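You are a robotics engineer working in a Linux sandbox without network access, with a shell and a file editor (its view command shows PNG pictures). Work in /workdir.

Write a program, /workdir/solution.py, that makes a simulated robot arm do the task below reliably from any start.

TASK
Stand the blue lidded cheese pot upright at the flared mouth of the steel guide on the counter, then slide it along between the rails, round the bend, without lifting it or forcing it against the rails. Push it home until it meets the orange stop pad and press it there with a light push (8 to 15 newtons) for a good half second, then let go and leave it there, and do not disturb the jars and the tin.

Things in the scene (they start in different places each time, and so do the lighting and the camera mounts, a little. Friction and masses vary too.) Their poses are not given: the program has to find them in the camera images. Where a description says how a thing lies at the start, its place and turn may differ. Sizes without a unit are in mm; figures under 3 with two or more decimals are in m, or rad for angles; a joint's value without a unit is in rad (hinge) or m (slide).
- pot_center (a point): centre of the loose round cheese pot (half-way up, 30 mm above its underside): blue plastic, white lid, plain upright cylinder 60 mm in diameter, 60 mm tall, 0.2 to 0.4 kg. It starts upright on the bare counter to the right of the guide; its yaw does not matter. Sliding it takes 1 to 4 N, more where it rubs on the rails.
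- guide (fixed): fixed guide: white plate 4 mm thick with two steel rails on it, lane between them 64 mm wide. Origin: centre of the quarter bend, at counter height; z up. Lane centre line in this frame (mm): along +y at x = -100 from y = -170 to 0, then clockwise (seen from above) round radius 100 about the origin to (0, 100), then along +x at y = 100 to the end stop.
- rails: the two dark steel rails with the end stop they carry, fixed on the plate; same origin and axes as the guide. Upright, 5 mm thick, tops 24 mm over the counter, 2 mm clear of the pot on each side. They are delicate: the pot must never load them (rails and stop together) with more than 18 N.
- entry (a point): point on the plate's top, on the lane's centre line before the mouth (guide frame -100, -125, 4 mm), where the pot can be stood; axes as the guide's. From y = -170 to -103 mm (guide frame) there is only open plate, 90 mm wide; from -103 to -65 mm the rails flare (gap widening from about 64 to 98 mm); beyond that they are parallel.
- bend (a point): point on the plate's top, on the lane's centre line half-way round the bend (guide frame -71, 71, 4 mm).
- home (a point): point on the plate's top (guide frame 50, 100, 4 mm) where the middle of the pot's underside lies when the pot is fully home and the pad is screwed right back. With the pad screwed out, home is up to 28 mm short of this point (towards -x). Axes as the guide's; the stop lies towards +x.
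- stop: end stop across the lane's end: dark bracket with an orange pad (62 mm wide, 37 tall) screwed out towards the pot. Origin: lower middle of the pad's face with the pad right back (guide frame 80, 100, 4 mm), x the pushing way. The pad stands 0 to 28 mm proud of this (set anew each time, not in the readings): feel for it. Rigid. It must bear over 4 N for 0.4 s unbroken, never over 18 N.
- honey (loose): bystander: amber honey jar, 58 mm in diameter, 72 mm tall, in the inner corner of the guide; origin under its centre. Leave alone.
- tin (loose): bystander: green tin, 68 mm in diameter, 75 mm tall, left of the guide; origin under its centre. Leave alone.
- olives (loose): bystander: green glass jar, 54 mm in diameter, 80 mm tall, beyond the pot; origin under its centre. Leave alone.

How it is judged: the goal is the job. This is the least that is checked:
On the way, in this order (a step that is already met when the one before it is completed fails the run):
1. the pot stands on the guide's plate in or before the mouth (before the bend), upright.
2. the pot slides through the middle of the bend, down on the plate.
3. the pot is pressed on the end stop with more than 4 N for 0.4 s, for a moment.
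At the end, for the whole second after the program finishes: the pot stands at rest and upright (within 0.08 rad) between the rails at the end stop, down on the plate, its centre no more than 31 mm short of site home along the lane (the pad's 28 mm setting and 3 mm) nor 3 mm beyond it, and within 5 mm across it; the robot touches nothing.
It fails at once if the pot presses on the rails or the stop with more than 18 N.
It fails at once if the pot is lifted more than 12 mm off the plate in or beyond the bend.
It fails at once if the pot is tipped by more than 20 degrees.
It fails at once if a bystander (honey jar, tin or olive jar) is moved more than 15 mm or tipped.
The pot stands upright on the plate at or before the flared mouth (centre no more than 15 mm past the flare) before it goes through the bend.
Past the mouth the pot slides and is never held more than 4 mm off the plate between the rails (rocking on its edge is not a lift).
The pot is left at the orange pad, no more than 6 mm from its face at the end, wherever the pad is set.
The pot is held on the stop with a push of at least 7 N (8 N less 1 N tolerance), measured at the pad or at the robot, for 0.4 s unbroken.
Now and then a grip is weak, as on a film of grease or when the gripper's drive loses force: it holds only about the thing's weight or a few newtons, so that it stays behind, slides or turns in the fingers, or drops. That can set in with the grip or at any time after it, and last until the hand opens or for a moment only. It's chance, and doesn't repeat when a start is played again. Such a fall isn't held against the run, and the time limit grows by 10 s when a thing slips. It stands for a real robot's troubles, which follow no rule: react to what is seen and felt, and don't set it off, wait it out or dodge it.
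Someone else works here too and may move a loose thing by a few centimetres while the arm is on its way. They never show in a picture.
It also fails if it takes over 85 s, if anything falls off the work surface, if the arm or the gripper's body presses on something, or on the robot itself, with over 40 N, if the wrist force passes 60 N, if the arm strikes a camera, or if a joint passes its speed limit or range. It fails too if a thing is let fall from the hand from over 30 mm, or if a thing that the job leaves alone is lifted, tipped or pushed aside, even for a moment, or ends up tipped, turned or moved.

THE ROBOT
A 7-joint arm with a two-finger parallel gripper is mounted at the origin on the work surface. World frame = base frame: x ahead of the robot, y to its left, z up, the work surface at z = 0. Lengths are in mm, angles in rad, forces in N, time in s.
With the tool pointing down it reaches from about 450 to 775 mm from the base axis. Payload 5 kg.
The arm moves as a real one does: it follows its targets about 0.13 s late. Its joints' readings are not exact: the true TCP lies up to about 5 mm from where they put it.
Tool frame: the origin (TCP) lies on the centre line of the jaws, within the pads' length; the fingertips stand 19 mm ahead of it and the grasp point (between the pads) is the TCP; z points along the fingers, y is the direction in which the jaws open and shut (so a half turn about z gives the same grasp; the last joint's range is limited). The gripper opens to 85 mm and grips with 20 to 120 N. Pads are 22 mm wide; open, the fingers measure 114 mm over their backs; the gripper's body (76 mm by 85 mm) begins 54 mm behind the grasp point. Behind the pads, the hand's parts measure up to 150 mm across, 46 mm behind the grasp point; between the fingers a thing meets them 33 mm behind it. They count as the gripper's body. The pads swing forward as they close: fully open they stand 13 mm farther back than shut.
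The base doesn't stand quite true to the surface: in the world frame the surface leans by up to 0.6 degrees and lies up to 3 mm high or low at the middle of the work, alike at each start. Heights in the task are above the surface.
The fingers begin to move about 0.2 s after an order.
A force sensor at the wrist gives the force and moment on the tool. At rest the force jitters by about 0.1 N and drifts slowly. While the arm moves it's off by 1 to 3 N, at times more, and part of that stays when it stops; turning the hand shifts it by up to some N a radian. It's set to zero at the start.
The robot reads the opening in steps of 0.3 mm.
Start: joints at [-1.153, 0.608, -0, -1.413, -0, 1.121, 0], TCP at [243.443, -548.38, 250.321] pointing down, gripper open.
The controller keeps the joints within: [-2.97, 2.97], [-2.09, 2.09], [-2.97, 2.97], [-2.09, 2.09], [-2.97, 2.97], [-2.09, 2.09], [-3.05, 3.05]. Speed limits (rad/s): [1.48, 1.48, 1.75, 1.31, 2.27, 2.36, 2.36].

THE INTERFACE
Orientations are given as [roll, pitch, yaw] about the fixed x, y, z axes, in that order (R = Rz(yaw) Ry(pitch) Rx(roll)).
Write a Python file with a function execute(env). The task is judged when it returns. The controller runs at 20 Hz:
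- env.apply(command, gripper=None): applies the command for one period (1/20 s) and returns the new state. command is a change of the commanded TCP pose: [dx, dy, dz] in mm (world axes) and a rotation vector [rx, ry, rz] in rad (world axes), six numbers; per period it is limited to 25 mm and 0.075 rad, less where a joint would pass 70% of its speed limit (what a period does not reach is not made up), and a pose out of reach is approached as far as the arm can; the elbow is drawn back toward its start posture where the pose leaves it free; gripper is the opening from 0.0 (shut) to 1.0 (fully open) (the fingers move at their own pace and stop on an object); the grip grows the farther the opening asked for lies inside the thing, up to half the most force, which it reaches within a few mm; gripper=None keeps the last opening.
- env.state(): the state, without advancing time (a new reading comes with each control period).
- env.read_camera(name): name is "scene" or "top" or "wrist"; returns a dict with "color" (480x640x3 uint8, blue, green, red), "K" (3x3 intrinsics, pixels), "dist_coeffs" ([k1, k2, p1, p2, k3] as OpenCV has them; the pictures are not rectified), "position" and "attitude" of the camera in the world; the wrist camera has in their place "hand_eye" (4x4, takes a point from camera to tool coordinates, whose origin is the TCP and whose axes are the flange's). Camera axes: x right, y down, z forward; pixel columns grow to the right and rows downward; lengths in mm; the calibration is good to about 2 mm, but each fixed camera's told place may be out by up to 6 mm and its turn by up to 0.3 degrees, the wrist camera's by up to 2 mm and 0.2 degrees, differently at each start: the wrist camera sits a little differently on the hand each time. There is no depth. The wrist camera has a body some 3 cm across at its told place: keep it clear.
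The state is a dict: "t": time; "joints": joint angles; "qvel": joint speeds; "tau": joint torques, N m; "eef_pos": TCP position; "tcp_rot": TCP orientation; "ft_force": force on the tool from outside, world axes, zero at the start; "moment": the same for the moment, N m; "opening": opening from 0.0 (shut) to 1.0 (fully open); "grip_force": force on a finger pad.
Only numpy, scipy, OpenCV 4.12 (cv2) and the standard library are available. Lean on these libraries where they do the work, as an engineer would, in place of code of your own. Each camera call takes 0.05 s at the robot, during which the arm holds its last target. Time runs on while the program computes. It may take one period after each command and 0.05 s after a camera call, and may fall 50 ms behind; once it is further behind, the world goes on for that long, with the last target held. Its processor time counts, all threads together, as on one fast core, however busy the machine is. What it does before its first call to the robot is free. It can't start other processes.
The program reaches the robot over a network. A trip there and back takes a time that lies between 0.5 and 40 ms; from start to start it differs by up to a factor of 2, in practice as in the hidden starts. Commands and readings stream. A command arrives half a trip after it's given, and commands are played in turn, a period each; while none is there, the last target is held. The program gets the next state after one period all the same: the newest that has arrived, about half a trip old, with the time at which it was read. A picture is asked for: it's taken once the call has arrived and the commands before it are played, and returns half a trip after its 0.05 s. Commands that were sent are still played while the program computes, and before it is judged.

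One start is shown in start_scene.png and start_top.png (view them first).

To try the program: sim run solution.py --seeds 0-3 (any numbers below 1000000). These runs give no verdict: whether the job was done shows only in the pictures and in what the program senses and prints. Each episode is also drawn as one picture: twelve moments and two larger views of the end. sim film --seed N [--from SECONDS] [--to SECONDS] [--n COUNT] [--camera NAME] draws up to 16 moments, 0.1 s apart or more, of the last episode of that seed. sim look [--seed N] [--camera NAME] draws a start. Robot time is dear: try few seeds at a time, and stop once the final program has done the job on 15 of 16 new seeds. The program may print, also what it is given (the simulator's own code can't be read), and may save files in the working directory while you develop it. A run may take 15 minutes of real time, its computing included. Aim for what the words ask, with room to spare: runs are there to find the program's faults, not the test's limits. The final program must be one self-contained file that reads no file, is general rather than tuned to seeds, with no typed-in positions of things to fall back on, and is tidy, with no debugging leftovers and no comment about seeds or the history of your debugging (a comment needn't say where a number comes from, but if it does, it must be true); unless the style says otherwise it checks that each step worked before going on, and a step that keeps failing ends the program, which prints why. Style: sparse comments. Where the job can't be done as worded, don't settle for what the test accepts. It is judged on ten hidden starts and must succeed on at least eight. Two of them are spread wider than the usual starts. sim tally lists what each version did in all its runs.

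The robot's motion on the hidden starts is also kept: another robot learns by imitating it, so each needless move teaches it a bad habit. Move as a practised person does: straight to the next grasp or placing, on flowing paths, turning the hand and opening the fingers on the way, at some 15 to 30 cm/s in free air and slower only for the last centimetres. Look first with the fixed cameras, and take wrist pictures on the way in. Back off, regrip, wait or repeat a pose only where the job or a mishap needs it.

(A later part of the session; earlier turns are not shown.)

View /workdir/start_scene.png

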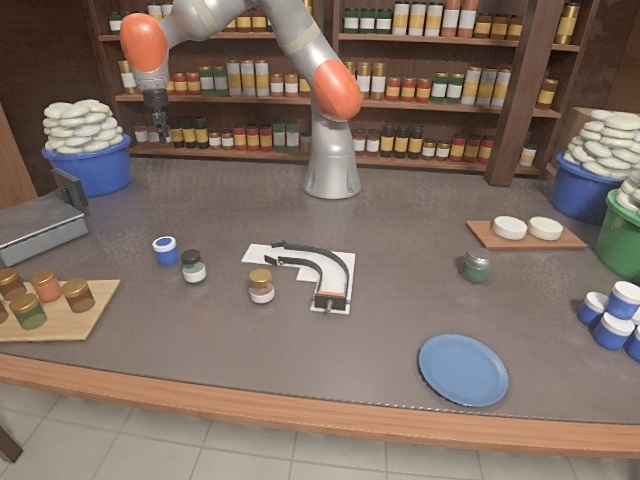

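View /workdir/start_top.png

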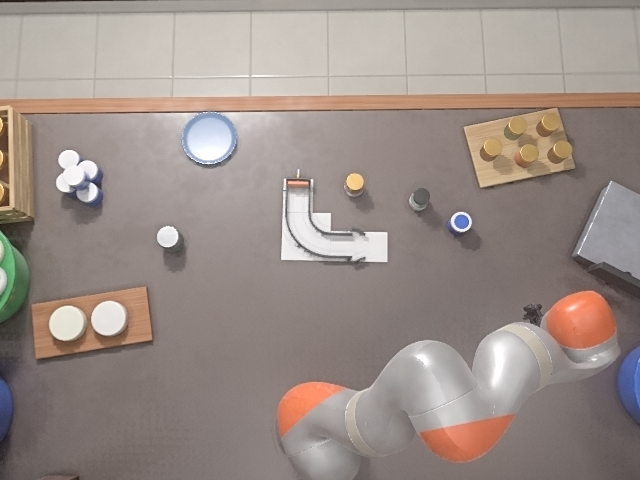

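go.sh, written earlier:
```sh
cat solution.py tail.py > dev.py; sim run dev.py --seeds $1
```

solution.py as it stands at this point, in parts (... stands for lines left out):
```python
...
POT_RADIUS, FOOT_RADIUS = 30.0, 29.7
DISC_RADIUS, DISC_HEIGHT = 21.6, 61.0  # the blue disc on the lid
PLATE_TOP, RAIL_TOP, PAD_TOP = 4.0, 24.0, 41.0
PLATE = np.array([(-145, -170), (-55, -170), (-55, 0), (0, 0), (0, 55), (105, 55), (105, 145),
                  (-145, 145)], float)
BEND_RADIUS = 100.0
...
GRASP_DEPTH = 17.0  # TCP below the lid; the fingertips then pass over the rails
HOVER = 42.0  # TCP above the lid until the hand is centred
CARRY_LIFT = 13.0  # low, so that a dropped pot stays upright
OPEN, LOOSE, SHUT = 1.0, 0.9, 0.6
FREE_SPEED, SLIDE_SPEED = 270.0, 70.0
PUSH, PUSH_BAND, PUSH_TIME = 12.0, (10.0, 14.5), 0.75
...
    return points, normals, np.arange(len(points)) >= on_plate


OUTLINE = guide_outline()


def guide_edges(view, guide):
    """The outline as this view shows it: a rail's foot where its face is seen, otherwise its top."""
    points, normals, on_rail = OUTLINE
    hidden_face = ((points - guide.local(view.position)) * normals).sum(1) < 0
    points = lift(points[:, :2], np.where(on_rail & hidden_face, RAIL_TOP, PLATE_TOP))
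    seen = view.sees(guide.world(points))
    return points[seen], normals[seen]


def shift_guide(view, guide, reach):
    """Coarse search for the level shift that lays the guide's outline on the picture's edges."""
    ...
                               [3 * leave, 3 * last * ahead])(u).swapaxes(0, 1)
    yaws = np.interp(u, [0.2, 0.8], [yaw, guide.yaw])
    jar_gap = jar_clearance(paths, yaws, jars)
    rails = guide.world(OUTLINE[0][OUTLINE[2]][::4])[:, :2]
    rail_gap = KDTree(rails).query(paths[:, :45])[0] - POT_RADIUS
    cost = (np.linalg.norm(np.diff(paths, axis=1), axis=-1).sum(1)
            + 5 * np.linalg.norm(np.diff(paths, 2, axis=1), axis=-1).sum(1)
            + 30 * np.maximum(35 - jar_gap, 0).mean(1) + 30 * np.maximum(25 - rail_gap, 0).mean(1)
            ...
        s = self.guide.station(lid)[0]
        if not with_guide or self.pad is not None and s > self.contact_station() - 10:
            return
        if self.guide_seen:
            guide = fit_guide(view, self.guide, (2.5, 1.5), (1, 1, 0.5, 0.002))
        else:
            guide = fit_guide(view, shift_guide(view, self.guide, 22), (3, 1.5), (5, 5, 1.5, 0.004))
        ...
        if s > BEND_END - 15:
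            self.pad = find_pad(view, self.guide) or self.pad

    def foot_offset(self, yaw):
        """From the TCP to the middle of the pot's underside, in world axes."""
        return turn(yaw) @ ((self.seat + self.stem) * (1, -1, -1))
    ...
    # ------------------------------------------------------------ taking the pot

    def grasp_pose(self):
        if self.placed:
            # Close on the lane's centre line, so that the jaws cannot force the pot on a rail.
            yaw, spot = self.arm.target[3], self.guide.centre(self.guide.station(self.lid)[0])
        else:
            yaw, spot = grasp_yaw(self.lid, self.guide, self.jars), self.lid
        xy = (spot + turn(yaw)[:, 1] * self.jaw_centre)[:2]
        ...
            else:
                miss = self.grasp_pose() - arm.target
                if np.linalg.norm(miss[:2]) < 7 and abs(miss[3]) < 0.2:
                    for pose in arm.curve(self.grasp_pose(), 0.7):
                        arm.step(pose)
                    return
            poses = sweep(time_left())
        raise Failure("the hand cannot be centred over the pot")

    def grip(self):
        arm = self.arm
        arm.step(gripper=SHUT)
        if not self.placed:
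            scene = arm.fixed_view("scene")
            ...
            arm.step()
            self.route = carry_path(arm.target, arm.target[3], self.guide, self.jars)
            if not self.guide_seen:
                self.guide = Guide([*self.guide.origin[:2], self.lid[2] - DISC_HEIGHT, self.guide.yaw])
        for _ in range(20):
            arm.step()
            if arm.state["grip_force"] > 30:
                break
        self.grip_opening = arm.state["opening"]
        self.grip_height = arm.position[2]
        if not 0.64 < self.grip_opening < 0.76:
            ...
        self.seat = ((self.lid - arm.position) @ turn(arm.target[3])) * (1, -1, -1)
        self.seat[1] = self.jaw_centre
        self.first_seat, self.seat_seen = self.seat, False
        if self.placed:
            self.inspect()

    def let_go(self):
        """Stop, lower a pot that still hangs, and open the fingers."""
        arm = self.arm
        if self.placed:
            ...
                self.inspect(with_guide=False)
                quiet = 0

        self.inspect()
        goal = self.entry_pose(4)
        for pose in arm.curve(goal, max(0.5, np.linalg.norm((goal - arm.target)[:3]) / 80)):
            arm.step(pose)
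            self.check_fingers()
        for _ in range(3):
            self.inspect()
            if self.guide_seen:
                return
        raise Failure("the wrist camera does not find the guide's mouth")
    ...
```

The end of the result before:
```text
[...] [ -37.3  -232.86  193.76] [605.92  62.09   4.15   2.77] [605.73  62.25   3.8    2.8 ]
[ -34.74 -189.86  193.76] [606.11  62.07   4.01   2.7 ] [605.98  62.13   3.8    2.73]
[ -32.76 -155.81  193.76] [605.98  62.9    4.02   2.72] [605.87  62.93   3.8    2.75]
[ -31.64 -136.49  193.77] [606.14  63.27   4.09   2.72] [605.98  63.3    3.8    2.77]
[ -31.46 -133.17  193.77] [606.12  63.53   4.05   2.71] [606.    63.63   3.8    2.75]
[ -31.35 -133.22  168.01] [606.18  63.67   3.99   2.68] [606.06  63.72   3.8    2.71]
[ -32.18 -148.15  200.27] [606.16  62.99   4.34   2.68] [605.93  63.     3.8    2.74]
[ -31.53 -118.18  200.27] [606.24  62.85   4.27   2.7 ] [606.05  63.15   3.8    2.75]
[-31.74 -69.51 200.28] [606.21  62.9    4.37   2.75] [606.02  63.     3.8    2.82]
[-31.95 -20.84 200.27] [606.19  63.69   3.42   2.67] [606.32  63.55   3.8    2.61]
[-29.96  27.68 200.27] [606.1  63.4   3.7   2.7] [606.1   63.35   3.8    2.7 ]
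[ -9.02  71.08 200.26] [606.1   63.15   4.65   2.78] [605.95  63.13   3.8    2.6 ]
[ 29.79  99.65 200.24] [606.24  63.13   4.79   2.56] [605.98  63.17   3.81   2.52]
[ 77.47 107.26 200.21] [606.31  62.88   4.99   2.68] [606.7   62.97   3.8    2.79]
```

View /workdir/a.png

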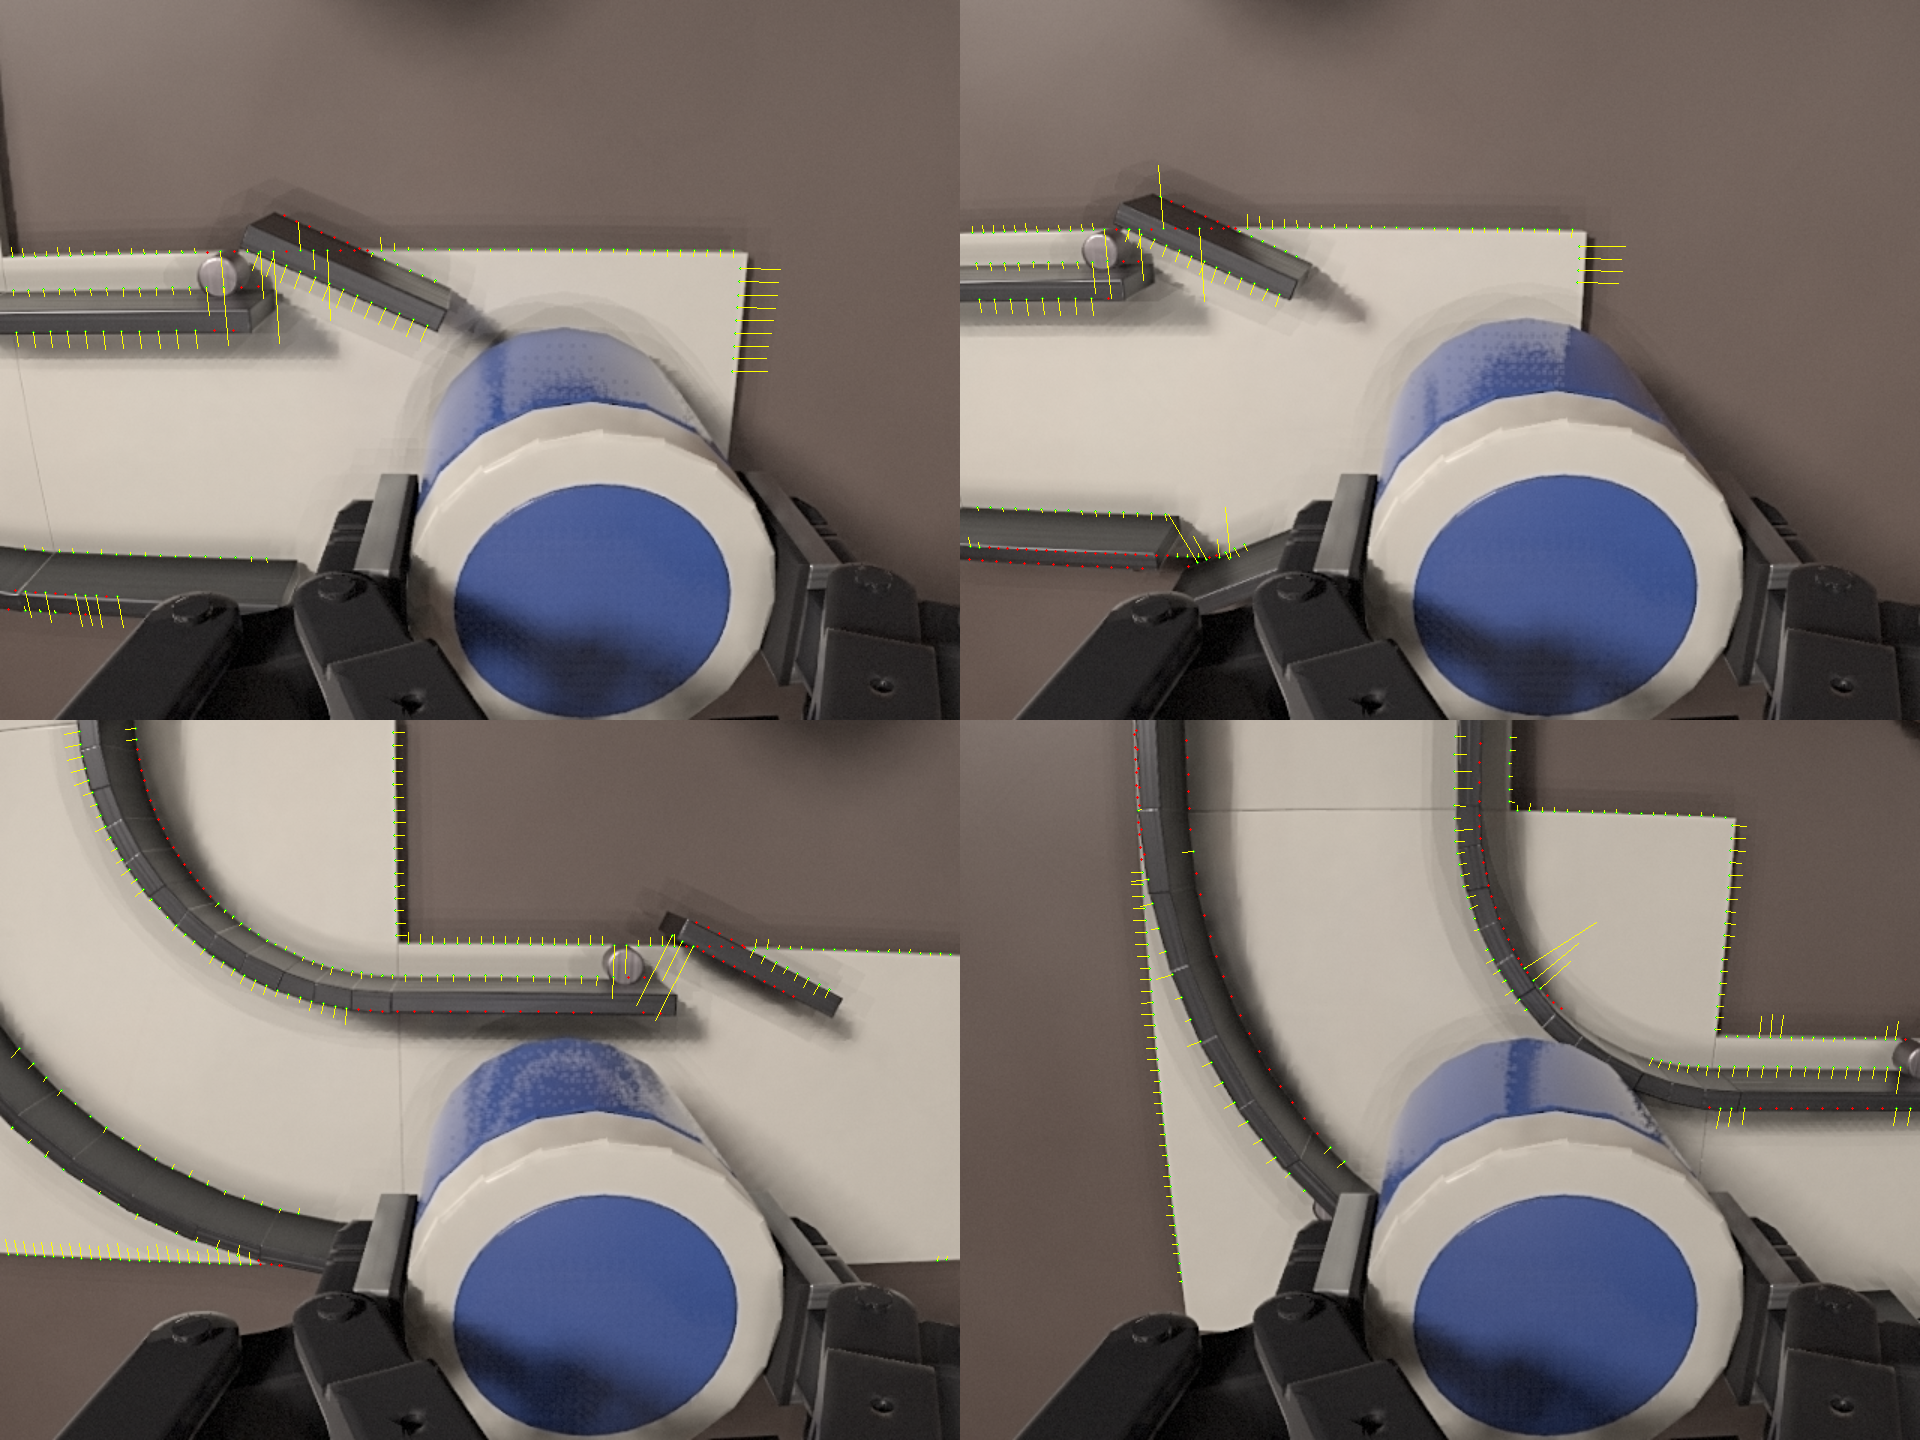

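```bash
cd /workdir; python3 - <<'E'
from ed import *
rep('(-145, -170), (-55, -170)','(-145, -171), (-55, -171)')
rep('OUTLINE = guide_outline()\n','OUTLINE = guide_outline()\nRAILS = KDTree(OUTLINE[0][OUTLINE[2], :2])\n')
rep('''    hidden_face = ((points - guide.local(view.position)) * normals).sum(1) < 0
''','''    eye = guide.local(view.position)
    hidden_face = ((points - eye) * normals).sum(1) < 0
''')
rep('''    seen = view.sees(guide.world(points))
''','''    seen = view.sees(guide.world(points))
    for share in np.array([0.3, 0.65, 1]) * (RAIL_TOP - PLATE_TOP) / eye[2]:
        seen &= on_rail | (RAILS.query((points + share * (eye - points))[:, :2])[0] > 3)
''')
rep('''    rails = guide.world(OUTLINE[0][OUTLINE[2]][::4])[:, :2]
    rail_gap = KDTree(rails).query(paths[:, :45])[0] - POT_RADIUS
''','''    rail_gap = RAILS.query(guide.local(lift(paths[:, :45:3]))[..., :2])[0] - POT_RADIUS
''')
rep('''        if self.guide_seen:
            guide = fit''','''        if self.placed:
            self.level_guide(lid[2] - DISC_HEIGHT - PLATE_TOP)
        if self.guide_seen:
            guide = fit''')
rep('''                self.guide = Guide([*self.guide.origin[:2], self.lid[2] - DISC_HEIGHT, self.guide.yaw])
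''','''                self.level_guide(self.lid[2] - DISC_HEIGHT)
''')
rep('''    def foot_offset(''','''    def level_guide(self, z):
        self.guide = Guide([*self.guide.origin[:2], z, self.guide.yaw])

    def foot_offset(''')
rep('''                    for pose in arm.curve(self.grasp_pose(), 0.7):
                        arm.step(pose)
''','''                    poses = arm.curve(self.grasp_pose(), 0.7)
                    for i, pose in enumerate(poses):
                        arm.step(pose, NEAR if i >= len(poses) - 4 else OPEN)
''')
rep('OPEN, LOOSE, SHUT = 1.0, 0.9, 0.6','OPEN, LOOSE, NEAR, SHUT = 1.0, 0.9, 0.76, 0.6')
between('        arm.step(gripper=SHUT)','        self.grip_opening =','''        # The pads swing down as they close: a slow last part keeps them from ramming the pot down.
        closing = iter(np.arange(NEAR, SHUT, -0.02))
        arm.step(gripper=next(closing))
        if not self.placed:
            scene = arm.fixed_view("scene")
            self.jars = [track_jar(self.scene, scene, jar) for jar in self.first_jars]
            arm.step(gripper=next(closing))
            if not self.guide_seen:
                self.level_guide(self.lid[2] - DISC_HEIGHT)
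            self.route = carry_path(arm.target, arm.target[3], self.guide, self.jars)
        for _ in range(25):
            arm.step(gripper=next(closing, SHUT))
            if arm.state["grip_force"] > 30:
                break
        arm.step(gripper=SHUT)
''')
rep('''        self.inspect()
        gap = arm.position + self.foot_offset(arm.target[3]) - self.guide.centre(ENTRY)
        if abs(gap[2]) > 2.5 or np.linalg.norm(gap[:2]) > 6:
''','''        self.inspect()
        gap = arm.position + self.foot_offset(arm.target[3]) - self.guide.centre(ENTRY)
        if abs(gap[2]) > 4 or np.linalg.norm(gap[:2]) > 6:
''')
save()
E
sh go.sh 3; python3 show.py 1 3 30
```

```text
seed 3: ran (18.09 s)
  peaks (forces smoothed over 0.04 s; joint_speed as a share of its limit): {'wrist_N': 14.24, 'joint_speed': 0.32}; upsets: ['pot was moved 25 mm at 1.1 s']
  printed:
    log 1
    The pot is home.
seed 3 drawn, picture: /workdir/pics/film_16_3.png
1 run
3.02 appro [ 509.59 -340.72   62.87    0.04] [ 0.01  0.16 16.72] F [-0.28 -0.48 -0.8 ] 85.1 0
3.07 appro [ 509.61 -340.82   58.2     0.04] [-0.    0.23 15.79] F [-0.92 -0.6  -0.09] 85.1 0
3.12 appro [ 509.63 -340.92   54.26    0.04] [-0.02  0.27 14.32] F [-0.84 -0.05 -0.62] 85.1 0
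3.17 appro [ 509.64 -341.01   51.23    0.04] [-0.04  0.28 12.31] F [-0.4  -0.06 -0.88] 85.1 0
3.22 appro [ 509.65 -341.07   49.27    0.04] [-0.05  0.27  9.75] F [-0.32 -1.05 -0.59] 85.1 0
3.27 appro [ 509.65 -341.09   48.58    0.04] [-0.07  0.22  6.64] F [-0.32 -0.26 -1.28] 85.1 0
   >> approach 3.27 stem=[ 0.  0. 61.] guide=[602.82  52.64   0.     2.36] lid=[ 509.65 -341.09   65.58]
3.32 grip [ 509.65 -341.09   48.58    0.04] [-0.09  0.16  3.73] F [-0.17 -0.75 -1.22] 83.7 0
3.45 grip [ 509.65 -341.09   48.58    0.04] [-0.07  0.08  0.48] F [-0.61 -0.4  -0.85] 65.9 0
3.50 grip [ 509.65 -341.09   48.58    0.04] [-0.04  0.04  0.22] F [-0.36 -0.38 -0.58] 64.7 0
3.55 grip [ 509.65 -341.09   48.58    0.04] [-0.02  0.02  0.1 ] F [-0.42 -0.25 -0.15] 64.7 0
3.60 grip [ 509.65 -341.09   48.58    0.04] [-0.02  0.01  0.05] F [-0.56 -0.21 -0.39] 64.7 0
3.65 grip [ 509.65 -341.09   48.58    0.04] [-0.01 -0.    0.02] F [-0.38 -0.43 -0.45] 63.6 0
3.70 grip [ 509.65 -341.09   48.58    0.04] [-0.01 -0.    0.01] F [-0.53 -0.31 -0.52] 61.8 0
3.75 grip [ 509.65 -341.09   48.58    0.04] [-0.   -0.    0.01] F [-0.49 -0.05 -0.6 ] 60.3 0
3.80 grip [ 509.65 -341.09   48.58    0.04] [0.01 0.02 0.09] F [-5.86  4.16 21.79] 58.8 38
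3.85 grip [ 509.65 -341.09   48.58    0.04] [ 0.08 -0.02  0.31] F [-3.1   1.58 11.56] 58.5 62
   >> grip 3.85 seat=[ -0.08   0.   -16.69] stem=[ 0.  0. 61.] guide=[602.82  52.64   4.58   2.36] lid=[ 509.65 -341.09   65.58]
3.90 carry [ 509.65 -341.09   49.85    0.04] [ 0.1  -0.04 -0.93] F [-3.19  2.01 11.82] 58.5 62
3.95 carry [ 509.65 -341.09   52.26    0.04] [ 0.07 -0.02 -3.27] F [-1.43  1.    4.13] 58.5 63
4.00 carry [ 509.65 -341.09   55.39    0.04] [-0.05  0.03 -6.05] F [-0.29 -0.15 -5.13] 58.5 65
4.05 carry [ 509.65 -340.21   58.52    0.04] [-0.17 -0.77 -7.93] F [-0.84 -0.28 -5.07] 58.5 65
4.10 carry [ 509.65 -337.65   60.93    0.04] [-0.18 -3.27 -8.17] F [-0.55 -0.59 -4.33] 58.5 65
4.15 carry [ 509.66 -333.54   61.89    0.04] [-0.18 -6.95 -6.5 ] F [-0.05 -1.33 -4.72] 58.5 65
4.20 carry [ 509.67 -327.99   61.89    0.04] [ -0.2  -11.09  -3.98] F [ 0.43 -1.34 -3.58] 58.5 65
   >> inspect 4.29 seat=[  0.32   0.07 -16.9 ] stem=[ 0.46 -0.01 61.  ] guide=[602.82  52.64   4.58   2.36] lid=[ 509.84 -337.06   76.38]
4.34 carry [ 509.69 -321.12   61.89    0.04] [-0.03 -9.43 -0.59] F [-0.61  0.6  -4.2 ] 58.5 65
4.39 carry [ 509.73 -313.07   61.89    0.04] [ -0.09 -15.56  -0.33] F [-0.8  -2.53 -3.99] 58.5 65
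4.44 carry [ 509.77 -303.94   61.89    0.04] [ -0.2  -21.22  -0.22] F [-0.72 -2.55 -3.7 ] 58.5 65
4.49 carry [ 509.82 -293.87   61.89    0.04] [ -0.23 -25.58  -0.18] F [-0.58 -1.62 -3.89] 58.5 65
4.54 carry [ 509.87 -282.97   61.89    0.04] [ -0.21 -28.98  -0.18] F [-0.87 -0.96 -4.34] 58.5 65
4.59 carry [ 509.93 -271.37   61.89    0.04] [ -0.17 -31.79  -0.16] F [ 0.37 -1.46 -3.75] 58.5 65
4.64 carry [ 509.99 -259.18   61.89    0.04] [ -0.12 -34.15  -0.16] F [-1.2  -0.42 -4.22] 58.5 65
4.69 carry [ 510.04 -246.53   61.89    0.04] [ -0.05 -36.07  -0.14] F [ 0.22 -0.94 -3.62] 58.5 65
4.74 carry [ 510.08 -233.53   61.89    0.04] [  0.01 -37.61  -0.14] F [-0.29 -0.54 -4.81] 58.5 65
4.79 carry [ 510.11 -220.32   61.89    0.04] [  0.08 -38.78  -0.14] F [ 0.18 -0.9  -4.53] 58.5 65
4.84 carry [ 510.11 -207.02   61.89    0.04] [  0.16 -39.57  -0.13] F [-0.39 -0.11 -5.67] 58.5 65
4.89 carry [ 510.09 -193.74   61.89    0.04] [  0.24 -39.99  -0.13] F [-0.49  0.87 -4.57] 58.5 65
4.94 carry [ 510.05 -180.6    61.89    0.04] [  0.33 -40.04  -0.12] F [-1.45 -0.23 -4.71] 58.5 65
4.99 carry [ 509.98 -167.73   61.89    0.04] [  0.42 -39.72  -0.11] F [-0.77 -0.41 -4.58] 58.5 65
5.04 carry [ 509.87 -155.25   61.89    0.04] [  0.5  -39.03  -0.11] F [ 0.09 -0.02 -4.61] 58.5 65
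5.09 carry [ 509.74 -143.29   61.89    0.04] [  0.58 -37.97  -0.11] F [-0.37 -0.9  -4.24] 58.5 65
5.14 carry [ 509.58 -131.96   61.89    0.04] [  0.67 -36.54  -0.1 ] F [-0.11  0.16 -3.98] 58.5 65
5.19 carry [ 509.39 -121.38   61.89    0.04] [  0.73 -34.75  -0.1 ] F [-0.42  0.54 -3.31] 58.5 65
5.24 carry [ 509.18 -111.68   61.89    0.04] [  0.78 -32.59  -0.1 ] F [ 0.13 -0.68 -3.27] 58.5 65
   >> inspect 5.33 seat=[  0.33   0.07 -16.92] stem=[ 0.44  0.01 61.  ] guide=[606.65  62.67   5.28   2.52] lid=[ 510.18 -136.83   78.72]
5.38 carry [ 509.07 -102.66   61.79    0.04] [  0.37 -15.89   0.01] F [ 0.14  3.49 -4.26] 58.5 65
5.42 carry [509.11 -94.93  61.5    0.04] [  0.17 -19.17   0.3 ] F [-0.36 -1.47 -3.97] 58.5 65
5.47 carry [509.29 -88.41  61.06   0.04] [ -0.12 -20.46   0.67] F [-0.51 -1.49 -4.57] 58.5 65
5.53 carry [509.56 -83.01  60.53   0.04] [ -0.42 -19.3    1.04] F [-0.27 -0.13 -4.44] 58.5 65
5.58 carry [509.9  -78.62  59.93   0.04] [ -0.68 -16.96   1.35] F [ 0.05  0.27 -3.88] 58.5 65
5.62 carry [510.27 -75.16  59.32   0.04] [ -0.9  -14.26   1.56] F [-0.2   0.49 -3.95] 58.5 65
5.67 carry [510.65 -72.54  58.72   0.04] [ -0.97 -11.56   1.69] F [ 0.03  0.46 -3.33] 58.5 65
5.72 carry [511.   -70.66  58.18   0.04] [-1.09 -9.01  1.64] F [-0.46  0.42 -3.23] 58.5 65
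5.78 carry [511.29 -69.43  57.75   0.04] [-1.07 -6.69  1.48] F [ 0.23  0.23 -4.28] 58.5 65
5.83 carry [511.49 -68.77  57.46   0.04] [-0.93 -4.62  1.23] F [ 0.14  0.61 -4.44] 58.5 65
5.88 carry [511.56 -68.56  57.36   0.04] [-0.7  -2.85  0.84] F [-0.49  0.88 -4.83] 58.5 65
   >> inspect 5.96 seat=[  0.28   0.11 -16.84] stem=[ 0.17  0.1  61.  ] guide=[606.44  63.18   4.39   2.58] lid=[511.31 -70.54  74.76]
   >> carry 5.96 seat=[  0.28   0.11 -16.84] stem=[ 0.17  0.1  61.  ] guide=[606.44  63.18   4.39   2.58] lid=[511.31 -70.54  74.76]
6.01 set_d [511.63 -68.38  57.     0.04] [-0.29 -0.59  0.42] F [-0.42  0.25 -4.53] 58.5 65
6.06 set_d [511.68 -68.24  56.28   0.04] [-0.29 -0.49  1.03] F [-0.54  0.02 -3.91] 58.5 65
6.11 set_d [511.73 -68.13  55.37   0.04] [-0.26 -0.43  1.72] F [-0.3   0.14 -3.78] 58.5 65
6.16 set_d [511.77 -68.05  54.49   0.04] [-0.23 -0.34  2.16] F [-0.19 -0.14 -3.77] 58.5 65
6.21 set_d [511.79 -68.01  53.82   0.04] [-0.2  -0.25  2.19] F [-0.33 -0.43 -3.76] 58.5 65
6.26 set_d [511.8  -68.    53.55   0.04] [-0.17 -0.16  1.7 ] F [-0.18  0.18 -3.8 ] 58.5 65
6.31 set_d [511.8  -68.    53.43   0.04] [-0.16 -0.08  1.1 ] F [-0.22 -0.01 -4.02] 58.5 65
6.36 set_d [511.8  -68.    53.31   0.04] [-0.15 -0.02  0.69] F [-0.12  0.01 -4.44] 58.5 65
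6.41 set_d [511.8  -68.    53.19   0.04] [-0.15 -0.01  0.46] F [ 0.05  0.2  -4.22] 58.5 65
6.46 set_d [511.8  -68.    53.07   0.04] [-0.13  0.01  0.36] F [-0.12 -0.08 -3.93] 58.5 65
6.51 set_d [511.8  -68.    52.95   0.04] [-0.12  0.01  0.31] F [-0.2  -0.09 -3.67] 58.5 65
6.56 set_d [511.8  -68.    52.83   0.04] [-0.12  0.01  0.29] F [-0.33 -0.05 -3.76] 58.5 65
6.61 set_d [511.8  -68.    52.71   0.04] [-0.11  0.01  0.28] F [-0.24  0.14 -3.76] 58.5 65
6.66 set_d [511.8  -68.    52.59   0.04] [-0.12  0.01  0.27] F [-0.33  0.32 -3.72] 58.5 65
6.71 set_d [511.8  -68.    52.47   0.04] [-0.12  0.01  0.27] F [-0.27  0.11 -3.76] 58.5 65
6.76 set_d [511.8  -68.    52.35   0.04] [-0.11  0.02  0.27] F [-0.14  0.29 -3.74] 58.5 65
6.81 set_d [511.8  -68.    52.23   0.04] [-0.11  0.01  0.27] F [-0.35  0.25 -3.61] 58.5 65
6.86 set_d [511.8  -68.    52.11   0.04] [-0.11  0.01  0.27] F [-0.5   0.16 -3.89] 58.5 65
6.91 set_d [511.8  -68.    51.99   0.04] [-0.11  0.01  0.27] F [-0.39 -0.04 -3.73] 58.5 65
6.96 set_d [511.8  -68.    51.87   0.04] [-0.12  0.02  0.26] F [-0.54  0.16 -3.76] 58.5 65
7.01 set_d [511.8  -68.    51.75   0.04] [-0.1   0.02  0.27] F [-0.45 -0.13 -4.  ] 58.5 65
7.06 set_d [511.8  -68.    51.63   0.04] [-0.09  0.01  0.3 ] F [-1.37 -0.4   1.91] 58.5 65
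7.11 set_d [511.71 -67.99  51.93   0.04] [ 0.01 -0.01 -0.04] F [-2.77 -0.45  6.48] 58.5 66
   >> inspect 7.19 seat=[  0.3    0.13 -16.92] stem=[ 0.03  0.05 61.  ] guide=[606.19  63.21   4.03   2.67] lid=[512.03 -68.13  68.8 ] hanging=[-0.35  0.12 -3.76]
   >> set_down 7.19 seat=[  0.3    0.13 -16.92] stem=[ 0.03  0.05 61.  ] guide=[606.19  63.21   4.03   2.67] lid=[512.03 -68.13  68.8 ] hanging=[-0.35  0.12 -3.76]
7.24 slide [511.73 -67.49  51.9    0.04] [-0.03 -0.49  0.02] F [-1.27 -0.34  1.98] 58.5 65
7.29 slide [511.71 -66.49  51.9    0.04] [-0.03 -1.47  0.02] F [-1.47 -1.51  1.35] 58.5 65
7.34 slide [511.66 -64.99  51.91   0.04] [ 0.05 -2.8   0.02] F [-0.64 -2.04  1.24] 58.5 65
7.39 slide [511.59 -62.99  51.91   0.04] [ 0.14 -4.23  0.02] F [-0.65 -1.91  0.53] 58.5 65
7.44 slide [511.48 -60.5   51.91   0.04] [ 0.23 -5.7   0.02] F [-0.74 -1.88  0.07] 58.5 65
7.49 slide [511.35 -57.5   51.91   0.04] [ 0.31 -7.2   0.02] F [-0.16 -2.19  0.02] 58.5 65
7.54 slide [511.19 -54.    51.91   0.04] [ 0.38 -8.7   0.01] F [ 0.16 -1.75 -0.29] 58.5 65
7.59 slide [511.03 -50.51  51.91   0.04] [ 0.44 -9.71  0.01] F [-0.2  -1.88 -0.54] 58.5 65
7.64 slide [510.87 -47.01  51.89   0.04] [  0.47 -10.25   0.02] F [-0.43 -1.52 -0.9 ] 58.5 65
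7.69 slide [510.71 -43.51  51.88   0.04] [  0.48 -10.51   0.02] F [-0.5  -1.43 -1.22] 58.5 65
7.74 slide [510.55 -40.02  51.86   0.04] [  0.49 -10.62   0.03] F [-0.54 -1.51 -1.25] 58.5 65
7.79 slide [510.39 -36.52  51.85   0.04] [  0.5  -10.67   0.03] F [-0.69 -1.47 -0.93] 58.5 65
7.84 slide [510.22 -33.02  51.83   0.04] [  0.51 -10.68   0.04] F [-0.68 -1.79 -0.78] 58.5 65
7.89 slide [510.06 -29.53  51.82   0.04] [  0.5  -10.7    0.04] F [-0.61 -1.54 -0.23] 58.5 65
7.94 slide [509.9  -26.03  51.8    0.04] [  0.51 -10.71   0.04] F [-0.51 -1.04 -0.16] 58.5 65
7.99 slide [509.74 -22.54  51.79   0.04] [  0.52 -10.71   0.04] F [-1.12 -1.07 -0.48] 58.5 65
8.04 slide [509.57 -19.04  51.78   0.04] [  0.53 -10.72   0.05] F [-0.37 -1.28 -0.12] 58.5 65
8.09 slide [509.41 -15.54  51.77   0.04] [  0.53 -10.72   0.04] F [-0.2  -1.28 -0.11] 58.5 65
8.14 slide [509.25 -12.05  51.76   0.04] [  0.53 -10.72   0.05] F [-0.49 -1.4  -0.32] 58.5 65
8.19 slide [509.09  -8.55  51.74   0.04] [  0.53 -10.73   0.05] F [-0.47 -2.07 -0.34] 58.5 65
8.24 slide [508.92  -5.05  51.74   0.04] [  0.54 -10.73   0.05] F [-0.46 -1.3  -0.13] 58.5 65
8.29 slide [508.76  -1.56  51.73   0.04] [  0.53 -10.73   0.04] F [-0.5  -1.15  0.4 ] 58.5 65
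8.34 slide [508.6    1.94  51.72   0.04] [  0.53 -10.73   0.04] F [-0.4  -1.89  0.28] 58.5 65
8.39 slide [508.43   5.43  51.71   0.04] [  0.54 -10.73   0.04] F [-0.7  -2.21  0.46] 58.5 65
8.44 slide [508.27   8.93  51.7    0.04] [  0.54 -10.73   0.04] F [-0.29 -1.24  0.26] 58.5 65
8.49 slide [508.11  12.43  51.69   0.04] [  0.54 -10.73   0.05] F [-0.32 -1.58 -0.25] 58.5 65
8.54 slide [507.95  15.92  51.68   0.04] [  0.54 -10.73   0.05] F [-0.02 -1.62  0.06] 58.5 65
8.59 slide [507.78  19.42  51.67   0.04] [  0.54 -10.74   0.04] F [ 0.01 -1.25  0.34] 58.5 65
8.64 slide [507.62  22.92  51.66   0.04] [  0.54 -10.73   0.05] F [-0.44 -1.05  0.16] 58.5 65
8.69 slide [507.46  26.41  51.66   0.04] [  0.55 -10.73   0.05] F [-0.35 -1.16  0.51] 58.5 65
   >> inspect 8.78 seat=[  0.34   0.1  -16.93] stem=[ 0.03  0.05 61.  ] guide=[606.03  63.53   3.48   2.72] lid=[508.24  17.91  68.62] hanging=[-0.35  0.12 -3.76] aside=0.0
8.82 slide [507.24  29.91  51.65   0.04] [ 0.36 -5.91  0.03] F [-0.71  0.08 -0.32] 58.5 65
8.88 slide [507.05  33.4   51.64   0.04] [ 0.47 -7.86  0.04] F [-0.56 -2.34  0.23] 58.5 65
8.93 slide [506.86  36.9   51.63   0.04] [ 0.55 -9.39  0.04] F [-0.03 -2.49  0.17] 58.5 65
8.97 slide [506.68  40.39  51.63   0.04] [  0.58 -10.14   0.04] F [ 0.83 -2.03  0.24] 58.5 65
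9.03 slide [506.5   43.89  51.62   0.04] [  0.58 -10.47   0.04] F [ 0.21 -1.28  0.09] 58.5 65
9.07 slide [506.33  47.38  51.61   0.04] [  0.56 -10.61   0.04] F [-0.1  -0.84  0.17] 58.5 65
9.12 slide [506.15  50.88  51.6    0.04] [  0.57 -10.68   0.04] F [-0.02 -1.89  0.21] 58.5 65
9.18 slide [505.98  54.37  51.59   0.04] [  0.57 -10.71   0.04] F [-0.04 -1.57  0.49] 58.5 65
9.22 slide [505.82  57.87  51.59   0.04] [  0.56 -10.72   0.04] F [-0.33 -1.21  0.18] 58.5 65
9.28 slide [505.68  61.37  51.58   0.04] [  0.54 -10.73   0.04] F [-0.81 -1.78  0.  ] 58.5 65
9.32 slide [505.66  64.87  51.57   0.04] [  0.38 -10.73   0.04] F [-0.83 -1.89  0.2 ] 58.5 65
9.38 slide [505.76  68.36  51.57   0.04] [  0.13 -10.74   0.04] F [-0.97 -1.31  0.26] 58.5 65
9.43 slide [505.98  71.86  51.56   0.04] [ -0.18 -10.73   0.04] F [-0.89 -1.49  0.71] 58.5 65
9.47 slide [506.33  75.34  51.56   0.04] [ -0.53 -10.72   0.04] F [-0.58 -1.97  0.82] 58.5 65
9.53 slide [506.8   78.81  51.55   0.04] [ -0.89 -10.71   0.03] F [-0.61 -1.7   1.2 ] 58.5 65
9.57 slide [507.39  82.26  51.55   0.04] [ -1.25 -10.65   0.04] F [-0.53 -1.9   1.18] 58.5 65
9.62 slide [508.1   85.68  51.54   0.04] [ -1.62 -10.61   0.04] F [-0.67 -1.63  1.47] 58.5 65
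9.68 slide [508.93  89.08  51.55   0.04] [ -1.99 -10.56   0.03] F [-0.87 -2.14  1.8 ] 58.5 65
9.72 slide [509.88  92.45  51.55   0.04] [ -2.34 -10.48   0.04] F [-0.54 -2.06  1.99] 58.5 65
9.78 slide [510.94  95.79  51.56   0.04] [ -2.7  -10.4    0.03] F [-0.97 -1.58  2.34] 58.5 65
9.82 slide [512.13  99.08  51.57   0.04] [ -3.06 -10.31   0.03] F [-0.85 -2.11  2.47] 58.5 65
   >> inspect 9.91 seat=[  0.38   0.11 -16.98] stem=[ 0.03  0.05 61.  ] guide=[606.07  63.16   4.52   2.84] lid=[510.05  90.91  68.58] hanging=[-0.35  0.12 -3.76] aside=0.0
9.96 slide [513.47 102.32  51.6    0.04] [-2.05 -5.57  0.03] F [-0.6  -0.76  2.51] 58.5 65
10.01 slide [514.92 105.51  51.62   0.04] [-3.03 -7.3   0.01] F [-1.36 -2.74  3.55] 58.5 66
10.06 slide [516.47 108.65  51.62   0.04] [-3.82 -8.6   0.01] F [-1.56 -2.27  2.96] 58.5 66
10.11 slide [518.13 111.73  51.64   0.04] [-4.37 -9.17  0.02] F [-1.31 -1.95  2.71] 58.5 66
10.16 slide [519.88 114.76  51.66   0.04] [-4.8  -9.32  0.01] F [-1.1  -2.3   3.02] 58.5 66
10.21 slide [521.74 117.73  51.68   0.04] [-5.16 -9.29  0.02] F [-1.44 -2.12  3.3 ] 58.5 66
10.26 slide [523.7  120.63  51.71   0.04] [-5.5  -9.17 -0.  ] F [-1.26 -2.9   3.93] 58.5 66
10.31 slide [525.76 123.46  51.74   0.04] [-5.82 -9.   -0.01] F [-2.23 -2.36  3.83] 58.5 66
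10.36 slide [527.92 126.21  51.76   0.04] [-6.12 -8.8  -0.01] F [-1.88 -2.47  3.77] 58.5 66
10.41 slide [530.17 128.9   51.8    0.04] [-6.43 -8.58 -0.01] F [-1.95 -1.72  3.44] 58.5 66
10.46 slide [532.51 131.5   51.83   0.04] [-6.72 -8.36 -0.02] F [-2.85 -2.3   4.24] 58.5 66
10.51 slide [534.94 134.01  51.87   0.04] [-7.01 -8.12 -0.03] F [-2.22 -1.58  4.67] 58.5 66
10.56 slide [537.46 136.44  51.91   0.04] [-7.29 -7.87 -0.04] F [-1.86 -1.31  4.02] 58.5 66
10.61 slide [540.06 138.79  51.95   0.04] [-7.57 -7.59 -0.04] F [-1.76 -2.16  3.75] 58.5 66
10.66 slide [542.74 141.03  51.99   0.04] [-7.82 -7.33 -0.04] F [-1.91 -1.68  3.63] 58.5 66
10.71 slide [545.5  143.19  52.03   0.04] [-8.08 -7.04 -0.05] F [-1.44 -1.74  3.68] 58.5 66
10.76 slide [548.33 145.24  52.07   0.04] [-8.32 -6.75 -0.04] F [-2.08 -1.33  3.39] 58.5 66
10.81 slide [551.23 147.2   52.11   0.04] [-8.56 -6.44 -0.05] F [-2.28 -1.26  3.74] 58.5 66
10.86 slide [554.2  149.05  52.16   0.04] [-8.76 -6.14 -0.05] F [-1.6  -1.05  4.15] 58.5 66
   >> inspect 10.94 seat=[  0.41   0.1  -17.01] stem=[ 0.03  0.05 61.  ] guide=[606.06  63.17   4.57   2.61] lid=[547.71 144.2   69.15] hanging=[-0.35  0.12 -3.76] aside=0.0
10.99 slide [557.23 150.81  52.23   0.04] [-5.06 -3.13 -0.03] F [-0.62 -0.84  3.46] 58.5 66
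11.04 slide [560.32 152.45  52.27   0.04] [-6.88 -3.93 -0.07] F [-3.15 -2.03  4.96] 58.5 66
11.09 slide [563.46 153.99  52.31   0.04] [-8.26 -4.44 -0.06] F [-2.88 -1.73  3.37] 58.5 66
11.14 slide [566.66 155.41  52.36   0.04] [-9.03 -4.5  -0.06] F [-2.23 -1.51  2.56] 58.5 66
11.19 slide [569.91 156.72  52.41   0.04] [-9.48 -4.34 -0.08] F [-2.22 -0.42  3.08] 58.5 66
11.24 slide [573.2  157.91  52.45   0.04] [-9.76 -4.07 -0.08] F [-2.86 -0.65  3.2 ] 58.5 66
11.29 slide [576.53 158.99  52.5    0.04] [-9.96 -3.76 -0.08] F [-2.81 -0.91  2.82] 58.5 66
11.34 slide [579.89 159.95  52.55   0.04] [-10.11  -3.41  -0.08] F [-2.23 -0.77  3.61] 58.5 66
11.39 slide [583.29 160.79  52.61   0.04] [-10.23  -3.05  -0.09] F [-2.43 -1.13  3.37] 58.5 66
11.44 slide [586.71 161.51  52.66   0.04] [-10.34  -2.7   -0.09] F [-2.78 -0.33  3.17] 58.5 66
11.49 slide [590.16 162.11  52.72   0.04] [-10.43  -2.33  -0.1 ] F [-2.87 -0.69  3.07] 58.5 66
11.54 slide [593.63 162.59  52.77   0.04] [-10.49  -2.01  -0.1 ] F [-2.56 -0.63  3.52] 58.5 66
   >> inspect 11.62 seat=[  0.38   0.12 -16.95] stem=[ 0.03  0.05 61.  ] guide=[605.99  62.93   4.8    2.6 ] lid=[585.78 160.99  69.66] hanging=[-0.35  0.12 -3.76] aside=0.0
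11.68 slide [597.12 162.88  52.85   0.04] [-5.92 -0.67 -0.05] F [-1.16 -0.72  2.88] 58.5 66
11.72 slide [600.62 163.07  52.9    0.04] [-7.91 -0.63 -0.09] F [-3.37 -0.47  3.8 ] 58.5 66
11.78 slide [604.12 163.19  52.95   0.04] [-9.37 -0.52 -0.09] F [-3.17 -0.69  2.73] 58.5 66
11.82 slide [607.4  163.32  53.     0.04] [-9.87 -0.42 -0.1 ] F [-2.47 -0.35  1.68] 58.5 66
11.88 slide [610.36 163.44  53.04   0.04] [-9.68 -0.37 -0.09] F [-1.73 -0.15  2.1 ] 58.5 66
11.93 slide [613.   163.55  53.09   0.04] [-9.09 -0.33 -0.09] F [-1.59  0.19  2.52] 58.5 66
11.97 slide [615.32 163.65  53.13   0.04] [-8.31 -0.31 -0.09] F [-1.88 -0.26  1.9 ] 58.5 66
   >> inspect 12.06 pad=75.96 seat=[  0.4    0.11 -16.97] stem=[ 0.03  0.05 61.  ] guide=[607.48  62.9    4.51   2.76] lid=[609.35 163.32  70.05] hanging=[-0.35  0.12 -3.76] aside=0.0
12.11 slide [618.15 163.76  53.19   0.04] [-4.66 -0.16 -0.04] F [-0.9  -0.16  2.46] 58.5 66
12.16 slide [621.47 163.9   53.24   0.04] [-6.83 -0.25 -0.08] F [-2.66 -0.37  2.49] 58.5 66
12.21 slide [624.96 164.06  53.28   0.04] [-8.68 -0.33 -0.09] F [-3.25 -0.19  2.41] 58.5 66
12.26 slide [628.46 164.22  53.34   0.04] [-9.73 -0.38 -0.1 ] F [-2.34 -0.34  2.31] 58.5 66
12.31 slide [631.81 164.37  53.4    0.04] [-10.1   -0.4   -0.11] F [-2.5  -0.23  1.63] 58.5 66
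12.36 slide [634.84 164.51  53.44   0.04] [-9.89 -0.41 -0.11] F [-1.97 -0.3   1.58] 58.5 66
12.41 slide [637.55 164.64  53.48   0.04] [-9.3  -0.39 -0.1 ] F [-1.63 -0.5   1.84] 58.5 66
12.46 slide [639.95 164.76  53.52   0.04] [-8.52 -0.36 -0.09] F [-1.78 -0.34  1.19] 58.5 66
12.51 slide [641.84 164.85  53.55   0.04] [-7.46 -0.3  -0.08] F [-2.05  0.05  1.8 ] 58.5 66
12.56 slide [643.27 164.91  53.57   0.04] [-6.2  -0.25 -0.05] F [-1.07 -0.09  2.  ] 58.5 66
12.61 slide [644.33 164.96  53.59   0.04] [-4.96 -0.2  -0.03] F [-1.46 -0.27  1.58] 58.5 66
12.66 slide [645.13 165.    53.6    0.04] [-3.89 -0.16 -0.03] F [-1.82 -0.55  2.04] 58.5 66
12.71 slide [645.73 165.03  53.61   0.04] [-3.   -0.12 -0.01] F [-1.8  -0.18  1.95] 58.5 66
12.76 slide [646.18 165.05  53.62   0.04] [-2.3  -0.08 -0.  ] F [-2.   -0.37  1.92] 58.5 66
12.81 slide [646.52 165.07  53.63   0.04] [-1.75 -0.06  0.01] F [-2.1  -0.11  2.43] 58.5 66
12.86 slide [646.77 165.08  53.64   0.04] [-1.34 -0.03  0.01] F [-2.09 -0.01  1.83] 58.5 66
12.91 slide [646.96 165.09  53.64   0.04] [-1.03 -0.03  0.01] F [-1.75  0.09  1.58] 58.5 66
12.96 slide [647.11 165.1   53.64   0.04] [-0.79 -0.01  0.02] F [-1.67 -0.16  1.47] 58.5 66
   >> slide 12.96 pad=75.96 seat=[  0.4    0.11 -16.97] stem=[ 0.03  0.05 61.  ] guide=[607.48  62.9    4.51   2.76] lid=[609.35 163.32  70.05] hanging=[-0.35  0.12 -3.76] aside=0.0
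13.01 press [647.17 165.1   53.65   0.04] [-0.57  0.    0.02] F [-1.81 -0.12  1.27] 58.5 66
13.06 press [647.23 165.1   53.65   0.04] [-0.42  0.    0.03] F [-1.95 -0.12  1.15] 58.5 66
13.11 press [647.3  165.11  53.65   0.04] [-0.34  0.01  0.01] F [-1.93 -0.23  1.17] 58.5 66
13.16 press [647.36 165.11  53.65   0.04] [-0.3   0.01  0.02] F [-2.03 -0.07  1.06] 58.5 66
13.21 press [647.42 165.11  53.65   0.04] [-0.28  0.01  0.03] F [-2.01  0.07  1.3 ] 58.5 66
13.26 press [647.48 165.11  53.66   0.04] [-0.27  0.01  0.02] F [-2.11 -0.31  0.92] 58.5 66
13.31 press [647.54 165.12  53.66   0.04] [-0.27  0.02  0.03] F [-2.06  0.    1.15] 58.5 66
13.36 press [647.6  165.12  53.66   0.04] [-0.27  0.01  0.02] F [-1.9  -0.11  1.03] 58.5 66
13.41 press [647.67 165.12  53.66   0.04] [-0.26  0.02  0.03] F [-1.86 -0.29  0.85] 58.5 66
13.46 press [647.73 165.13  53.67   0.04] [-0.27  0.02  0.02] F [-1.75 -0.1   0.96] 58.5 66
13.51 press [647.79 165.13  53.67   0.04] [-0.27  0.01  0.02] F [-1.8  -0.05  0.97] 58.5 66
13.56 press [647.86 165.13  53.67   0.04] [-0.27  0.01  0.01] F [-1.93  0.01  0.64] 58.5 66
13.61 press [647.92 165.14  53.67   0.04] [-0.27  0.01  0.01] F [-1.83  0.01  0.64] 58.5 66
13.66 press [647.98 165.14  53.67   0.04] [-0.27  0.01  0.03] F [-1.73  0.11  0.92] 58.5 66
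13.71 press [648.04 165.14  53.67   0.04] [-0.27  0.01  0.02] F [-1.74 -0.1   0.82] 58.5 66
13.76 press [648.11 165.14  53.67   0.04] [-0.27  0.01  0.02] F [-1.94 -0.    1.06] 58.5 66
13.81 press [648.17 165.15  53.67   0.04] [-0.29  0.01  0.02] F [-2.73 -0.25  1.6 ] 58.5 65
13.86 press [648.23 165.15  53.68   0.04] [-0.32  0.01  0.02] F [-3.15 -0.36  2.01] 58.5 65
13.91 press [648.28 165.15  53.68   0.04] [-0.35  0.01  0.02] F [-3.82 -0.17  2.52] 58.5 65
13.96 press [648.33 165.16  53.68   0.04] [-0.38  0.01  0.02] F [-4.43 -0.2   3.16] 58.5 65
14.01 press [648.38 165.16  53.68   0.04] [-0.42  0.    0.  ] F [-5.05 -0.33  3.48] 58.5 65
14.06 press [648.43 165.16  53.68   0.04] [-0.44  0.01  0.01] F [-5.85 -0.43  4.07] 58.5 66
14.11 press [648.46 165.16  53.68   0.04] [-0.46  0.    0.01] F [-6.16 -0.34  4.22] 58.5 66
14.16 press [648.5  165.16  53.68   0.04] [-0.49  0.02  0.01] F [-6.68 -0.37  4.84] 58.5 66
14.21 press [648.53 165.17  53.69   0.04] [-0.5   0.01  0.01] F [-7.15 -0.57  5.12] 58.5 66
14.26 press [648.57 165.17  53.69   0.04] [-0.52 -0.    0.01] F [-7.6  -0.53  5.46] 58.5 66
14.31 press [648.59 165.17  53.69   0.04] [-0.54 -0.    0.01] F [-7.81 -0.52  5.6 ] 58.5 66
14.36 press [648.62 165.17  53.69   0.04] [-0.55  0.    0.  ] F [-8.27 -0.61  6.01] 58.5 66
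   >> inspect 14.44 pad=75.96 seat=[  0.43   0.09 -17.04] stem=[ 0.03  0.05 61.  ] guide=[607.48  62.9    4.51   2.76] lid=[648.53 165.1   70.74] hanging=[-0.35  0.12 -3.76] aside=0.0
14.49 press [648.65 165.17  53.7    0.04] [-0.56  0.01  0.  ] F [-8.69 -0.61  6.44] 58.5 66
14.54 press [648.67 165.17  53.7    0.04] [-0.57  0.01  0.01] F [-9.01 -0.73  6.31] 58.5 66
14.59 press [648.69 165.16  53.7    0.04] [-0.59  0.01 -0.01] F [-9.13 -0.53  6.52] 58.5 66
14.64 press [648.71 165.16  53.7    0.04] [-0.6   0.01  0.  ] F [-9.46 -0.83  6.61] 58.5 66
14.69 press [648.72 165.16  53.7    0.04] [-0.62  0.01  0.  ] F [-9.63 -0.68  6.82] 58.5 66
14.74 press [648.74 165.16  53.7    0.04] [-0.62  0.01  0.  ] F [-9.91 -0.65  6.93] 58.5 66
14.79 press [648.75 165.16  53.7    0.04] [-0.63  0.01 -0.  ] F [-10.1   -0.51   6.95] 58.5 66
14.84 press [648.77 165.16  53.7    0.04] [-0.64  0.    0.  ] F [-10.44  -0.8    7.01] 58.5 66
14.89 press [648.78 165.17  53.7    0.04] [-0.66  0.01 -0.01] F [-10.48  -0.48   7.32] 58.5 66
14.94 press [648.79 165.17  53.7    0.04] [-0.66  0.02  0.  ] F [-10.53  -0.67   7.34] 58.5 66
14.99 press [648.8  165.17  53.7    0.04] [-0.66  0.01 -0.  ] F [-10.62  -0.79   7.61] 58.5 66
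15.04 press [648.81 165.17  53.7    0.04] [-0.67  0.   -0.  ] F [-10.85  -0.91   7.74] 58.5 66
15.09 press [648.82 165.17  53.71   0.04] [-0.67  0.   -0.  ] F [-10.76  -0.81   7.61] 58.5 66
15.14 press [648.83 165.17  53.71   0.04] [-0.68 -0.   -0.  ] F [-11.03  -0.79   7.73] 58.5 66
15.19 press [648.84 165.17  53.71   0.04] [-0.68  0.01  0.  ] F [-10.94  -0.82   7.85] 58.5 66
15.24 press [648.85 165.17  53.71   0.04] [-0.68  0.   -0.  ] F [-11.32  -0.81   8.08] 58.5 66
15.29 press [648.85 165.17  53.71   0.04] [-0.69 -0.   -0.  ] F [-11.2   -0.91   8.24] 58.5 66
15.34 press [648.86 165.17  53.71   0.04] [-0.7   0.01 -0.01] F [-11.36  -0.92   8.24] 58.5 66
15.39 press [648.86 165.17  53.71   0.04] [-0.7  0.  -0. ] F [-11.41  -0.86   8.21] 58.5 66
15.44 press [648.87 165.17  53.71   0.04] [-0.7   0.01 -0.  ] F [-11.61  -1.1    8.04] 58.5 66
15.49 press [648.87 165.17  53.71   0.04] [-0.7   0.   -0.01] F [-11.72  -1.     8.06] 58.5 66
15.54 press [648.88 165.17  53.71   0.04] [-0.71  0.   -0.  ] F [-11.51  -1.01   8.27] 58.5 66
15.59 press [648.88 165.17  53.71   0.04] [-0.71  0.01 -0.  ] F [-11.64  -1.13   8.24] 58.5 66
   >> press 15.59 pad=75.96 seat=[  0.43   0.09 -17.04] stem=[ 0.03  0.05 61.  ] guide=[607.48  62.9    4.51   2.76] lid=[648.53 165.1   70.74] hanging=[-0.35  0.12 -3.76] aside=0.0
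15.64 leave [648.58 165.16  53.71   0.04] [-0.41  0.02 -0.01] F [-11.61  -0.82   8.34] 58.5 66
15.69 leave [648.58 165.16  53.71   0.04] [-0.41  0.03 -0.01] F [-10.95  -0.81   7.74] 58.5 66
15.74 leave [648.58 165.16  53.71   0.04] [-0.43  0.05 -0.01] F [-8.95 -0.49  5.98] 58.5 66
15.79 leave [648.58 165.16  53.71   0.04] [-0.45  0.04 -0.  ] F [-8.35 -0.32  5.54] 58.5 66
15.84 leave [648.58 165.16  53.71   0.04] [-0.45  0.05 -0.05] F [-4.56 -0.29 -3.13] 59.7 2
15.89 leave [648.58 165.16  53.71   0.04] [-0.11  0.02 -0.04] F [-0.18 -0.22 -0.51] 66.5 0
15.94 leave [648.58 165.16  53.71   0.04] [-0.    0.01  0.01] F [-0.47 -0.12 -0.6 ] 73.3 0
15.99 leave [648.58 165.16  54.46   0.04] [ 0.    0.   -0.75] F [-0.57 -0.07 -0.51] 76.3 0
16.04 leave [648.58 165.16  56.58   0.04] [-0.04 -0.01 -2.81] F [-0.76 -0.28 -0.66] 76.6 0
16.09 leave [648.58 165.16  59.85   0.04] [-0.05 -0.01 -5.68] F [-0.86 -0.18 -1.53] 76.6 0
16.14 leave [648.58 165.16  64.06   0.04] [-0.09 -0.03 -8.74] F [-1.04 -0.41 -1.19] 76.6 0
16.19 leave [648.58 165.16  69.01   0.04] [ -0.11  -0.04 -11.53] F [-0.28 -0.6  -1.28] 76.6 0
16.24 leave [648.58 165.16  74.48   0.04] [ -0.11  -0.03 -13.86] F [-0.11 -0.3  -0.7 ] 76.6 0
16.29 leave [648.58 165.16  80.27   0.04] [ -0.08  -0.02 -15.61] F [-0.53 -0.38 -0.67] 76.6 0
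16.34 leave [648.58 165.16  86.16   0.04] [ -0.06  -0.01 -16.76] F [-0.25 -0.77 -1.22] 76.6 0
16.39 leave [648.58 165.16  91.94   0.04] [ -0.03  -0.01 -17.29] F [-0.88 -0.49 -0.24] 76.6 0
16.44 leave [648.58 165.16  97.42   0.04] [  0.    -0.   -17.19] F [-0.75 -0.01 -0.62] 76.6 0
16.49 leave [648.58 165.16 102.36   0.04] [  0.02   0.01 -16.45] F [-0.54 -0.36 -0.87] 76.6 0
16.54 leave [648.58 165.16 106.58   0.04] [  0.05   0.02 -15.07] F [-0.55 -0.35 -0.31] 76.6 0
16.59 leave [648.58 165.16 109.85   0.04] [  0.08   0.01 -13.05] F [-0.59  0.32 -0.13] 76.6 0
16.64 leave [648.58 165.16 111.96   0.04] [  0.09   0.02 -10.4 ] F [-1.06 -0.05  0.82] 76.6 0
16.69 leave [648.58 165.16 112.71   0.04] [ 0.11  0.03 -7.1 ] F [-0.59 -0.78  0.3 ] 76.6 0
   >> look_for_pot 16.77 pad=75.96 seat=[  0.43   0.09 -17.04] stem=[ 0.03  0.05 61.  ] guide=[607.48  62.9    4.51   2.76] lid=[647.89 164.84  70.5 ] hanging=[-0.35  0.12 -3.76] aside=0.0
   >> leave 16.77 pad=75.96 seat=[  0.43   0.09 -17.04] stem=[ 0.03  0.05 61.  ] guide=[607.48  62.9    4.51   2.76] lid=[647.89 164.84  70.5 ] hanging=[-0.35  0.12 -3.76] aside=0.0
```

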